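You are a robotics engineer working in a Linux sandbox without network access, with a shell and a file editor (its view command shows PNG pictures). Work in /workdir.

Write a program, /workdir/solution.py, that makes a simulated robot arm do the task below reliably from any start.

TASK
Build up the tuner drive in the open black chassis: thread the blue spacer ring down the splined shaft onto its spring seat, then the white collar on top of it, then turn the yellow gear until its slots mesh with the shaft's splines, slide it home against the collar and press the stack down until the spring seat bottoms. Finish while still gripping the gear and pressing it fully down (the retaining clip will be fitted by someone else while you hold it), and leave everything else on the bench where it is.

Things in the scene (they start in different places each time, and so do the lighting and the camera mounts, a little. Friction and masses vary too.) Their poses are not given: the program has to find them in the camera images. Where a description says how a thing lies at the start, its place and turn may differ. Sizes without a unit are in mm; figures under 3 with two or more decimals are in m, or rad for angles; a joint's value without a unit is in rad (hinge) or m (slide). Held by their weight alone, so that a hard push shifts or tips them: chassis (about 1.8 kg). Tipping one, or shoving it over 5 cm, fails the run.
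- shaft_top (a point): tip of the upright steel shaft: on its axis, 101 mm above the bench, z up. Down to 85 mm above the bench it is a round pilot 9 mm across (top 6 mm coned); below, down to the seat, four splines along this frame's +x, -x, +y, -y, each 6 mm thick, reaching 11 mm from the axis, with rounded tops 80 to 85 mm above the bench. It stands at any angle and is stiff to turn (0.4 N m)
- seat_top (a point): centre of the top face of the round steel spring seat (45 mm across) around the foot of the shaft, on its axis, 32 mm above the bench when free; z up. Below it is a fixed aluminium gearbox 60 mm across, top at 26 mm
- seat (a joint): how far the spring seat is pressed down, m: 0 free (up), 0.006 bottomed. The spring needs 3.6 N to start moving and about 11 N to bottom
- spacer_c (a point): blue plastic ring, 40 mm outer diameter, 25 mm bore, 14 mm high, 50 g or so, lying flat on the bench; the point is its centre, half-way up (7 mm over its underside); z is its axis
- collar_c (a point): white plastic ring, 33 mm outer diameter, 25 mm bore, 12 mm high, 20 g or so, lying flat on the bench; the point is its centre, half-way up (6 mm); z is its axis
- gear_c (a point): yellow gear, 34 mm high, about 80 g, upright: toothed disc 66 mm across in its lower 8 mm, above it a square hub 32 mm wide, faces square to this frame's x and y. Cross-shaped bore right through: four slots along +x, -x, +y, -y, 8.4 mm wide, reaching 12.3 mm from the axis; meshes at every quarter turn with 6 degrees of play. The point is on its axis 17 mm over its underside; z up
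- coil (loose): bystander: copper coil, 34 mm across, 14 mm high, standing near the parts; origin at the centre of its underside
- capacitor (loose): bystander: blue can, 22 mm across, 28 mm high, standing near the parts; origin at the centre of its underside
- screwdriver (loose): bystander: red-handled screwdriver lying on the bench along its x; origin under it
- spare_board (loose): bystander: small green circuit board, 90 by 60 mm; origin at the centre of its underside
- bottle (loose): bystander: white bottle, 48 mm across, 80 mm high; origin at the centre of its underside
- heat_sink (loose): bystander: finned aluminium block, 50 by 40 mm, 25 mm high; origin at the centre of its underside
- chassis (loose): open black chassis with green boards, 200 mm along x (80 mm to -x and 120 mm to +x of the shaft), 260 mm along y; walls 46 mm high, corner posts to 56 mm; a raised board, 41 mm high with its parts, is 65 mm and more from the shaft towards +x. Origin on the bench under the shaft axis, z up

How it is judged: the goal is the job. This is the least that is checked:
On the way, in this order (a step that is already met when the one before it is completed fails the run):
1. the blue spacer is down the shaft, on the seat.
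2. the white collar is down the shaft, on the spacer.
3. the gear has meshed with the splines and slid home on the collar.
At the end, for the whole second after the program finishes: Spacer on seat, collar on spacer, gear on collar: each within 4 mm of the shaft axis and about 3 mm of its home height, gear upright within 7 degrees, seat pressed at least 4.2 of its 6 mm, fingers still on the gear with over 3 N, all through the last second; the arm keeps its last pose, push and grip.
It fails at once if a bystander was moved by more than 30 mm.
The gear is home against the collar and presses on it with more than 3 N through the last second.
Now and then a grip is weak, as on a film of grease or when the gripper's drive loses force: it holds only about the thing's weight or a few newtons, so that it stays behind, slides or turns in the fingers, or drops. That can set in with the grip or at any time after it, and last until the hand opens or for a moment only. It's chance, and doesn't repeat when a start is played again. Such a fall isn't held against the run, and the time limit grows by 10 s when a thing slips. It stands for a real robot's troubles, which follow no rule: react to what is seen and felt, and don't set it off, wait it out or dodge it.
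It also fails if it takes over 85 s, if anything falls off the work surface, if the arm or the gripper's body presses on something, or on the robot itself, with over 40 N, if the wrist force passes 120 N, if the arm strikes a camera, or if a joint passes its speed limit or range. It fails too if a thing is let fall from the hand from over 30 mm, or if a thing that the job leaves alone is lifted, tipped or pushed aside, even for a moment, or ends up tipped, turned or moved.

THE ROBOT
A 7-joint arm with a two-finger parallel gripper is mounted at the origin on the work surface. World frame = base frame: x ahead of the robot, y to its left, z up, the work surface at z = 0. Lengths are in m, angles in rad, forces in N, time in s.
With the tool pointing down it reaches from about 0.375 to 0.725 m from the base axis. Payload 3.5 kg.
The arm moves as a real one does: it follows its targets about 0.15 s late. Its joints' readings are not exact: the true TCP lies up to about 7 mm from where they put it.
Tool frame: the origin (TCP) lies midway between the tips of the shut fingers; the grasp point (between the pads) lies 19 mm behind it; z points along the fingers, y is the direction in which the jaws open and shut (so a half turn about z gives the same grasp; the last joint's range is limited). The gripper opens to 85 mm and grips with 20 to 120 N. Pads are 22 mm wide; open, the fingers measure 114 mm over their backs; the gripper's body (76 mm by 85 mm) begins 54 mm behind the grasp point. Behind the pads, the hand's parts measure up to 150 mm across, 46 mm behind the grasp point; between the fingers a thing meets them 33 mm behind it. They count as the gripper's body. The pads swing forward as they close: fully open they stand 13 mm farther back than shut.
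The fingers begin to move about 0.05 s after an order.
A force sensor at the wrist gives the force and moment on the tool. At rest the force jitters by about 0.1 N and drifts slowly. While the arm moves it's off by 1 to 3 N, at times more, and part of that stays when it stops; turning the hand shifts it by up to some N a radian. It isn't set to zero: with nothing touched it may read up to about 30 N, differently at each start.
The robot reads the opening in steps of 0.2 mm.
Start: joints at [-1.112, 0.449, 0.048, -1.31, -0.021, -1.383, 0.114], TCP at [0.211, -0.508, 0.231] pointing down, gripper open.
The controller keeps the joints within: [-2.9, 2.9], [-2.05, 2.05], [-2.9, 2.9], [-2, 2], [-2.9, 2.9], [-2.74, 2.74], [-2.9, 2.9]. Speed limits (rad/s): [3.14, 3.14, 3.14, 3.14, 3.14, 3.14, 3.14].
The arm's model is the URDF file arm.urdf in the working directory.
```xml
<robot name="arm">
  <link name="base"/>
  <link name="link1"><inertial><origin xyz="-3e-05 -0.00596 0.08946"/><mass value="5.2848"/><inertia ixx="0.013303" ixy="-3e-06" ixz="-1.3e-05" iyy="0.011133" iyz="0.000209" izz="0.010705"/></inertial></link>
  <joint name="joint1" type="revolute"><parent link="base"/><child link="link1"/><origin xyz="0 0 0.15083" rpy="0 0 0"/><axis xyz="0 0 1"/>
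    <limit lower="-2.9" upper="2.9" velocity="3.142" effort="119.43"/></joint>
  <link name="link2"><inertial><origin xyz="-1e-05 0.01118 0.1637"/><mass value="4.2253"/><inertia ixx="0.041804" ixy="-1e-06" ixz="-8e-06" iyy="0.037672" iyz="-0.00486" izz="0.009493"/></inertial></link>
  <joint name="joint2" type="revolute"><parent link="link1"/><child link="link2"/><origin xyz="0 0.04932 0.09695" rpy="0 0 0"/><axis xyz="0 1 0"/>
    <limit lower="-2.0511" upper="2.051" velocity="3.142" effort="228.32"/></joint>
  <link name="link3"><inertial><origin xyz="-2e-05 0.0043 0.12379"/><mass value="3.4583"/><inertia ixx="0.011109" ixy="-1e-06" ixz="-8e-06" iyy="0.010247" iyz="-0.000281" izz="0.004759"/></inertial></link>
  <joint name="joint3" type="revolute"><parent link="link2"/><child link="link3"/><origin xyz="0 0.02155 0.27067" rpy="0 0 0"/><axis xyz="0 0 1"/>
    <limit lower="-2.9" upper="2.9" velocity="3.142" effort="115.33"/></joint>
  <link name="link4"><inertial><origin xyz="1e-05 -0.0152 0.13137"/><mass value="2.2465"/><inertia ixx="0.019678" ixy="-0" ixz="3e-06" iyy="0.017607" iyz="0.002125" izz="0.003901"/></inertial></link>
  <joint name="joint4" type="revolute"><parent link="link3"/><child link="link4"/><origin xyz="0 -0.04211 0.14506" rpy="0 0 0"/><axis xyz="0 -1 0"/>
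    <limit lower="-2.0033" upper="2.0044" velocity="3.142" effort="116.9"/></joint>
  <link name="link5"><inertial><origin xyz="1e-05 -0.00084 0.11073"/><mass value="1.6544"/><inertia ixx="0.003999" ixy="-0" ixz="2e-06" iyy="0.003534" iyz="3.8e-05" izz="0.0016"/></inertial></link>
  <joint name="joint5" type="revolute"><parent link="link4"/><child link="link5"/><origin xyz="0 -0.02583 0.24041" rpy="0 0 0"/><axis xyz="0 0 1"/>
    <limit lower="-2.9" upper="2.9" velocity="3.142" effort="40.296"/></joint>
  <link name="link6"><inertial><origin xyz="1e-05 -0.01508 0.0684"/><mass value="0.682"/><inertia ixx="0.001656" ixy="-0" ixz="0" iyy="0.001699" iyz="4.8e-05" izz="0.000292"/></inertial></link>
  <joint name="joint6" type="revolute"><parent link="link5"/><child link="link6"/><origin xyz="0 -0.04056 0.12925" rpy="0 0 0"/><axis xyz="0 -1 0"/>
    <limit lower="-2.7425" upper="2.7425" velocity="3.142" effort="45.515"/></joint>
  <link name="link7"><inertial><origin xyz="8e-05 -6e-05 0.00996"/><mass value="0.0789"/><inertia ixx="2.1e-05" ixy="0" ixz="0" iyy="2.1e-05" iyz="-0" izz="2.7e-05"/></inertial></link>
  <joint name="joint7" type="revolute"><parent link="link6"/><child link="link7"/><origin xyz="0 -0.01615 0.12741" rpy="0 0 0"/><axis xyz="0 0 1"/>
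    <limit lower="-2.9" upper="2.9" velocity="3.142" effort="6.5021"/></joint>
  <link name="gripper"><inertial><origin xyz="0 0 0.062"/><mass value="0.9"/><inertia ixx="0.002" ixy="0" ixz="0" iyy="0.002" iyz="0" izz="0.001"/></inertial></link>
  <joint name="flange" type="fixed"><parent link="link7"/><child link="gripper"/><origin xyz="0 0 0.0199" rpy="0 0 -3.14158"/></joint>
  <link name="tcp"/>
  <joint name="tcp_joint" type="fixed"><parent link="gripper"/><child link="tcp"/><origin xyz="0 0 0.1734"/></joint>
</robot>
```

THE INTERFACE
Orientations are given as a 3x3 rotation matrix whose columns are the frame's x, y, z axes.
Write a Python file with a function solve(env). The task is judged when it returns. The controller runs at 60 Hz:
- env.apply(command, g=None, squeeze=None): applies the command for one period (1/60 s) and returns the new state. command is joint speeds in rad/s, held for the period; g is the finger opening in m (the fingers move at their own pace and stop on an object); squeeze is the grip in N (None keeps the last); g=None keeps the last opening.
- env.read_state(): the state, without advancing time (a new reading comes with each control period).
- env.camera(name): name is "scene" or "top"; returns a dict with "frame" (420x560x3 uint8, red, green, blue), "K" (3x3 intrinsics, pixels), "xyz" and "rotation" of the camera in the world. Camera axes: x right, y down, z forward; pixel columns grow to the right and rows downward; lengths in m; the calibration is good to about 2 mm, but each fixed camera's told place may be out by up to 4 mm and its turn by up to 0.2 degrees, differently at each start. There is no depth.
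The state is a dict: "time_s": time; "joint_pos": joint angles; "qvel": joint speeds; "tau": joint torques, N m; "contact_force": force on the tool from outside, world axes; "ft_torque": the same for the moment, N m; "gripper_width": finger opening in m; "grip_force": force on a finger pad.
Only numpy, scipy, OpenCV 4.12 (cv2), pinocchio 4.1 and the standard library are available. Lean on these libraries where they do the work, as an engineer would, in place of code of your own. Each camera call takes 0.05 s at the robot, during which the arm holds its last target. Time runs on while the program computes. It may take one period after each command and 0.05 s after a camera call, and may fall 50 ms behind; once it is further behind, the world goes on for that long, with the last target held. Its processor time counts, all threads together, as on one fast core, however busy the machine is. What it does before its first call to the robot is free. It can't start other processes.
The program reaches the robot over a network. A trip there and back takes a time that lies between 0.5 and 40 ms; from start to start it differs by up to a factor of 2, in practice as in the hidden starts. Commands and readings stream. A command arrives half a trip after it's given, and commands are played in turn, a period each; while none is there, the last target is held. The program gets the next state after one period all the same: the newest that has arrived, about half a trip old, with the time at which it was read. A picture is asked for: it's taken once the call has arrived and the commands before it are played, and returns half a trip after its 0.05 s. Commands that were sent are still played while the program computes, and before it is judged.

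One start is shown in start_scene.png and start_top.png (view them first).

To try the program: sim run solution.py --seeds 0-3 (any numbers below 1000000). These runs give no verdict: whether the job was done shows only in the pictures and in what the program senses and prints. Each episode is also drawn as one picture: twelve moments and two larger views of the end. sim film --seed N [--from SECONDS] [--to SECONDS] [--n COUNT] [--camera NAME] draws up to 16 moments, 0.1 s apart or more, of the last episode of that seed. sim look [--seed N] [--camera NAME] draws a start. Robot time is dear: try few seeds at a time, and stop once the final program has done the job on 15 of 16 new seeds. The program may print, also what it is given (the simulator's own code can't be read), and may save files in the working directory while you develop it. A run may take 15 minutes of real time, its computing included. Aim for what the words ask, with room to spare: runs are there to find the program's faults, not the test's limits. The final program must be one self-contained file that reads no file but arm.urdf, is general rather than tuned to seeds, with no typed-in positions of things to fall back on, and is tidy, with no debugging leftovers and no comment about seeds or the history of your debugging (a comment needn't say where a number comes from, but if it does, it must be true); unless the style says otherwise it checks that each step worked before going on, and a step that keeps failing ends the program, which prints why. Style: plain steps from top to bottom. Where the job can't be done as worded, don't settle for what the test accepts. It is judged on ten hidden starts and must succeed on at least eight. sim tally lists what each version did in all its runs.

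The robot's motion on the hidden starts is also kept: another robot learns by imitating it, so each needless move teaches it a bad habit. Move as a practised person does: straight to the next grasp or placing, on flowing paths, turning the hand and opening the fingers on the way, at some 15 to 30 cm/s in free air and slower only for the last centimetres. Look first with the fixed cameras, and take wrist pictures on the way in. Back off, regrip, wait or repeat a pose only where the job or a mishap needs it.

View /workdir/start_scene.png

View /workdir/start_top.png

```bash
cd /workdir; ls -la; sim --help; sim run --help; sim look --help; sim film --help; nproc; python -V; python -c "import matplotlib"
```

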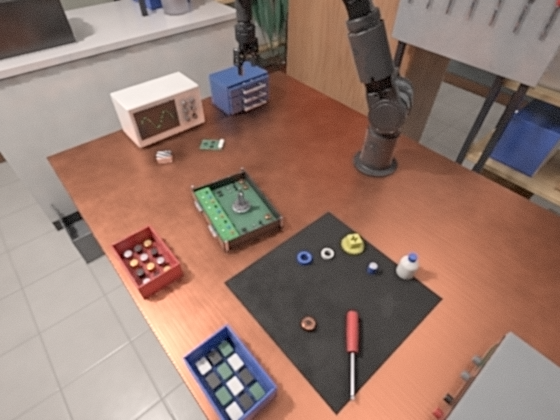

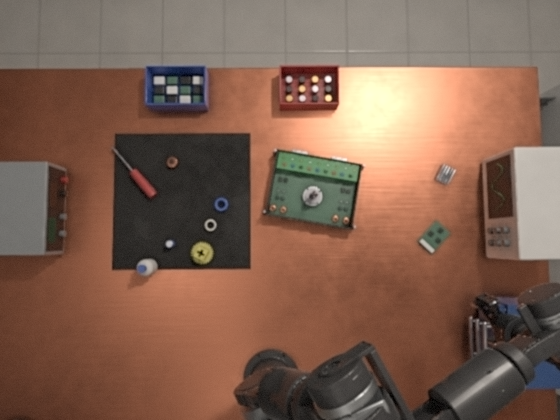

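```text
total 644
drwxr-xr-x  3 agent agent   4096 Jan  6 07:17 .
drwxr-xr-x 23 root  root    4096 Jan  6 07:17 ..
-rw-r--r--  1 agent agent   3482 Jan  1  1970 arm.urdf
drwxr-xr-x  2 agent agent   4096 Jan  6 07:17 pics
-rw-r--r--  1 agent agent 343842 Jan  1  1970 start_scene.png
-rw-r--r--  1 agent agent 296671 Jan  1  1970 start_top.png
usage: sim [-h] {run,look,film,tally} ...

positional arguments:
  {run,look,film,tally}

options:
  -h, --help            show this help message and exit
usage: sim run [-h] [--seeds SEEDS] [--film] program

positional arguments:
  program

options:
  -h, --help     show this help message and exit
  --seeds SEEDS
  --film
usage: sim look [-h] [--seed SEED] [--camera CAMERA]

options:
  -h, --help       show this help message and exit
  --seed SEED
  --camera CAMERA
usage: sim film [-h] [--seed SEED] [--from START] [--to STOP] [--n N]
                [--camera CAMERA]

options:
  -h, --help       show this help message and exit
  --seed SEED
  --from START
  --to STOP
  --n N
  --camera CAMERA
4
Python 3.13.15
Traceback (most recent call last):
  File "<string>", line 1, in <module>
    import matplotlib
ModuleNotFoundError: No module named 'matplotlib'
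```

```bash
cd /workdir; mkdir -p dev data; cat > dev/grab.py <<'E'
import numpy as np, pickle, time, os
def solve(env):
    s=env.read_state()
    d={'s':s}
    for n in ('scene','top'):
        d[n]=[env.camera(n) for _ in range(3)]
    print(s)
    for n in ('scene','top'): print({k:v for k,v in d[n][0].items() if k!='frame'})
    print(env.read_state()['time_s'])
    k=len([f for f in os.listdir('data') if f.startswith('g')])
    pickle.dump(d,open('data/g%d_%d.pkl'%(k,int(abs(s['contact_force'][0])*1e4)),'wb'))
E
time sim run dev/grab.py --seeds 0-5; ls data pics; sim tally
```

```text
seed 0: ran (1.77 s)
  peaks (forces smoothed over 0.04 s; joint_speed as a share of its limit): {'wrist_N': 0.01, 'joint_speed': 0.0}
  printed:
    {'time_s': 0.0, 'joint_pos': array([-1.11314391,  0.44894149,  0.05050988, -1.31237425, -0.01752978,
           -1.38293843,  0.11434565]), 'qvel': array([-1.60128811e-03, -9.36082931e-04, -1.16760047e-03, -7.45167200e-05,
            5.43865109e-04,  2.08161900e-03,  4.13345890e-04]), 'tau': array([-1.26179660e-01, -4.04524749e+01, -2.11246291e+00,  1.40355777e+01,
           -1.29725209e+00,  5.95384204e-03,  8.49299808e-03]), 'contact_force': array([  3.3490311 ,   6.29243256, -10.53061247]), 'ft_torque': array([ 0.20378721, -0.01628039,  0.05315956]), 'grip_force': 0.0, 'gripper_width': 0.085407}
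    {'K': array([[337.54397716,   0.        , 276.26950472],
           [  0.        , 337.54397716, 207.40379041],
           [  0.        ,   0.        ,   1.        ]]), 'xyz': array([0.93736279, 0.5268086 , 0.85320442]), 'rotation': array([[-0.77175022,  0.46966039, -0.42874318],
           [ 0.63589242,  0.57684797, -0.51272531],
           [ 0.00651287, -0.66833041, -0.74383603]])}
    {'K': array([[402.09444542,   0.        , 275.29509218],
           [  0.        , 402.09444542, 211.21083622],
           [  0.        ,   0.        ,   1.        ]]), 'xyz': array([ 0.39612278, -0.0208741 ,  1.22140653]), 'rotation': array([[-0.00592488, -0.99556199,  0.09392139],
           [-0.99998003,  0.00569225, -0.00274458],
           [ 0.00219777, -0.09393577, -0.99557583]])}
    0.4667
seed 1: ran (1.72 s)
  peaks (forces smoothed over 0.04 s; joint_speed as a share of its limit): {'wrist_N': 0.01, 'joint_speed': 0.0}
  printed:
    {'time_s': 0.0, 'joint_pos': array([-1.11314239,  0.44894288,  0.05050776, -1.31237576, -0.01752935,
           -1.38293441,  0.11434264]), 'qvel': array([-0.00139299, -0.00040708,  0.00155005,  0.00115776,  0.00072267,
            0.00100039,  0.00082144]), 'tau': array([-1.25349776e-01, -4.04462998e+01, -2.10949430e+00,  1.40429285e+01,
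           -1.29175136e+00,  8.32552329e-03,  8.39631221e-03]), 'contact_force': array([ 0.89715186, -6.10171852, -2.71823877]), 'ft_torque': array([ 0.01800101, -0.00852657,  0.00799182]), 'grip_force': 0.0, 'gripper_width': 0.085407}
    {'K': array([[337.54397716,   0.        , 276.26950472],
           [  0.        , 337.54397716, 207.40379041],
           [  0.        ,   0.        ,   1.        ]]), 'xyz': array([0.93929099, 0.50481064, 0.81674527]), 'rotation': array([[-0.75047146,  0.48693171, -0.44686699],
           [ 0.66088267,  0.55819158, -0.50165352],
           [ 0.00516639, -0.6718033 , -0.74071158]])}
    {'K': array([[402.09444542,   0.        , 275.29509218],
           [  0.        , 402.09444542, 211.21083622],
           [  0.        ,   0.        ,   1.        ]]), 'xyz': array([ 0.38109031, -0.01105652,  1.24405392]), 'rotation': array([[-2.01664917e-02, -9.94447254e-01,  1.03285875e-01],
           [-9.99795502e-01,  2.02141212e-02, -5.85659633e-04],
           [-1.50542558e-03, -1.03276564e-01, -9.94651540e-01]])}
    0.4083
seed 2: ran (1.79 s)
  peaks (forces smoothed over 0.04 s; joint_speed as a share of its limit): {'wrist_N': 0.01, 'joint_speed': 0.0}
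  printed:
    {'time_s': 0.0, 'joint_pos': array([-1.11314034,  0.44894293,  0.05050873, -1.31237439, -0.017531  ,
           -1.38293319,  0.11434365]), 'qvel': array([ 0.0007111 ,  0.00016125,  0.00086573, -0.00111298,  0.00054683,
            0.00027358,  0.00038112]), 'tau': array([-1.26291062e-01, -4.04519679e+01, -2.11872352e+00,  1.40355103e+01,
           -1.29556035e+00,  6.37293910e-03,  1.81362234e-03]), 'contact_force': array([-0.25168943, -2.24048397, -9.06448713]), 'ft_torque': array([ 0.05778762, -0.1303726 ,  0.0292501 ]), 'grip_force': 0.0, 'gripper_width': 0.085407}
    {'K': array([[337.54397716,   0.        , 276.26950472],
           [  0.        , 337.54397716, 207.40379041],
           [  0.        ,   0.        ,   1.        ]]), 'xyz': array([0.95731201, 0.53135406, 0.84095661]), 'rotation': array([[-0.76317853,  0.48220633, -0.43015763],
           [ 0.64593634,  0.55072191, -0.52865076],
           [-0.01802151, -0.68130935, -0.73177373]])}
    {'K': array([[402.09444542,   0.        , 275.29509218],
           [  0.        , 402.09444542, 211.21083622],
           [  0.        ,   0.        ,   1.        ]]), 'xyz': array([0.39076642, 0.00685525, 1.24712882]), 'rotation': array([[ 0.01488833, -0.99507793,  0.09797069],
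           [-0.99953376, -0.01742363, -0.02507356],
           [ 0.02665715, -0.09755171, -0.99487339]])}
    0.475
seed 3: ran (1.72 s)
  peaks (forces smoothed over 0.04 s; joint_speed as a share of its limit): {'wrist_N': 0.01, 'joint_speed': 0.0}
  printed:
    {'time_s': 0.0, 'joint_pos': array([-1.11314182,  0.44894266,  0.05050722, -1.31237456, -0.0175273 ,
           -1.38293521,  0.11434413]), 'qvel': array([-3.24349769e-05,  4.42380814e-04, -2.69010571e-04, -7.81321865e-04,
           -1.43283987e-04, -9.47540022e-04,  1.95365871e-04]), 'tau': array([-1.20021699e-01, -4.04493309e+01, -2.11549955e+00,  1.40298709e+01,
           -1.29572089e+00,  9.95713754e-03,  9.68508754e-03]), 'contact_force': array([3.00136564, 0.06193638, 0.42483696]), 'ft_torque': array([-0.00506978, -0.04213836,  0.01965138]), 'grip_force': 0.0, 'gripper_width': 0.085407}
    {'K': array([[337.54397716,   0.        , 276.26950472],
           [  0.        , 337.54397716, 207.40379041],
           [  0.        ,   0.        ,   1.        ]]), 'xyz': array([0.95588507, 0.51546164, 0.84208672]), 'rotation': array([[-0.76150782,  0.4816447 , -0.4337329 ],
           [ 0.64813173,  0.56009755, -0.51596124],
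           [-0.00557726, -0.67402457, -0.73868787]])}
    {'K': array([[402.09444542,   0.        , 275.29509218],
           [  0.        , 402.09444542, 211.21083622],
           [  0.        ,   0.        ,   1.        ]]), 'xyz': array([ 0.40402886, -0.01006751,  1.24846107]), 'rotation': array([[ 0.02330992, -0.99737449,  0.06856224],
           [-0.99968178, -0.02259244,  0.01122168],
           [-0.00964323, -0.068802  , -0.99758373]])}
    0.4083
seed 4: ran (1.71 s)
  peaks (forces smoothed over 0.04 s; joint_speed as a share of its limit): {'wrist_N': 0.01, 'joint_speed': 0.0}
  printed:
    {'time_s': 0.0, 'joint_pos': array([-1.11314203,  0.44894295,  0.0505083 , -1.31237335, -0.01752903,
           -1.38293532,  0.11434083]), 'qvel': array([-0.0005887 , -0.0009787 , -0.00064185,  0.00026143,  0.00040303,
           -0.00036617,  0.00019167]), 'tau': array([-1.24075010e-01, -4.04569654e+01, -2.11775614e+00,  1.40366428e+01,
           -1.29853003e+00,  1.45023676e-02,  3.17698697e-04]), 'contact_force': array([-7.55364989, -0.69909275, -2.24616927]), 'ft_torque': array([-0.02540294,  0.20085529,  0.06242423]), 'grip_force': 0.0, 'gripper_width': 0.085407}
    {'K': array([[337.54397716,   0.        , 276.26950472],
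           [  0.        , 337.54397716, 207.40379041],
           [  0.        ,   0.        ,   1.        ]]), 'xyz': array([0.95367012, 0.54115073, 0.84001487]), 'rotation': array([[-0.74536247,  0.487558  , -0.4546669 ],
           [ 0.66663687,  0.53948757, -0.51434273],
           [-0.00548477, -0.68646949, -0.72713792]])}
    {'K': array([[402.09444542,   0.        , 275.29509218],
           [  0.        , 402.09444542, 211.21083622],
           [  0.        ,   0.        ,   1.        ]]), 'xyz': array([ 0.38173624, -0.02386905,  1.24831691]), 'rotation': array([[ 0.01333392, -0.9942235 ,  0.10649805],
           [-0.9998077 , -0.01172502,  0.01571919],
           [-0.01437969, -0.10668717, -0.99418865]])}
    0.4
seed 5: ran (1.77 s)
  peaks (forces smoothed over 0.04 s; joint_speed as a share of its limit): {'wrist_N': 0.01, 'joint_speed': 0.0}
  printed:
    {'time_s': 0.0, 'joint_pos': array([-1.1131417 ,  0.44894133,  0.05050791, -1.31237688, -0.01752874,
           -1.38293723,  0.11434037]), 'qvel': array([-8.75517528e-04, -1.60881463e-03,  4.45252282e-04, -9.67219908e-05,
            4.84589423e-04, -1.87738114e-03, -6.34196751e-04]), 'tau': array([-1.21499380e-01, -4.04584653e+01, -2.11209654e+00,  1.40270285e+01,
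           -1.29964435e+00,  4.83935642e-03,  1.10129739e-02]), 'contact_force': array([ 1.37984268, -7.37930183, -1.46460008]), 'ft_torque': array([-0.50533771, -0.05089362, -0.2048336 ]), 'grip_force': 0.0, 'gripper_width': 0.085407}
    {'K': array([[337.54397716,   0.        , 276.26950472],
           [  0.        , 337.54397716, 207.40379041],
           [  0.        ,   0.        ,   1.        ]]), 'xyz': array([0.94274006, 0.51333949, 0.83991018]), 'rotation': array([[-0.78777138,  0.44618205, -0.42466202],
           [ 0.61574348,  0.58902365, -0.52336518],
           [ 0.01661982, -0.67377498, -0.73874966]])}
    {'K': array([[402.09444542,   0.        , 275.29509218],
           [  0.        , 402.09444542, 211.21083622],
           [  0.        ,   0.        ,   1.        ]]), 'xyz': array([0.39000513, 0.00143932, 1.23540214]), 'rotation': array([[-0.01483953, -0.99595273,  0.0886451 ],
           [-0.99973946,  0.01324108, -0.01859289],
           [ 0.01734388, -0.08889792, -0.99588973]])}
    0.4667
6 run
data:
g0_30013.pkl
g1_8971.pkl
g2_33490.pkl
g3_2516.pkl
g4_13798.pkl
g5_75536.pkl

pics:
version 1, dev/grab.py: 6 runs, on seeds 0-5; peak wrist force 0 N, highest fall 0 mm, largest shift of a thing to be left alone 0 mm
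The program as it stands hasn't run.

real	0m8.723s
user	0m0.025s
sys	0m0.000s
```

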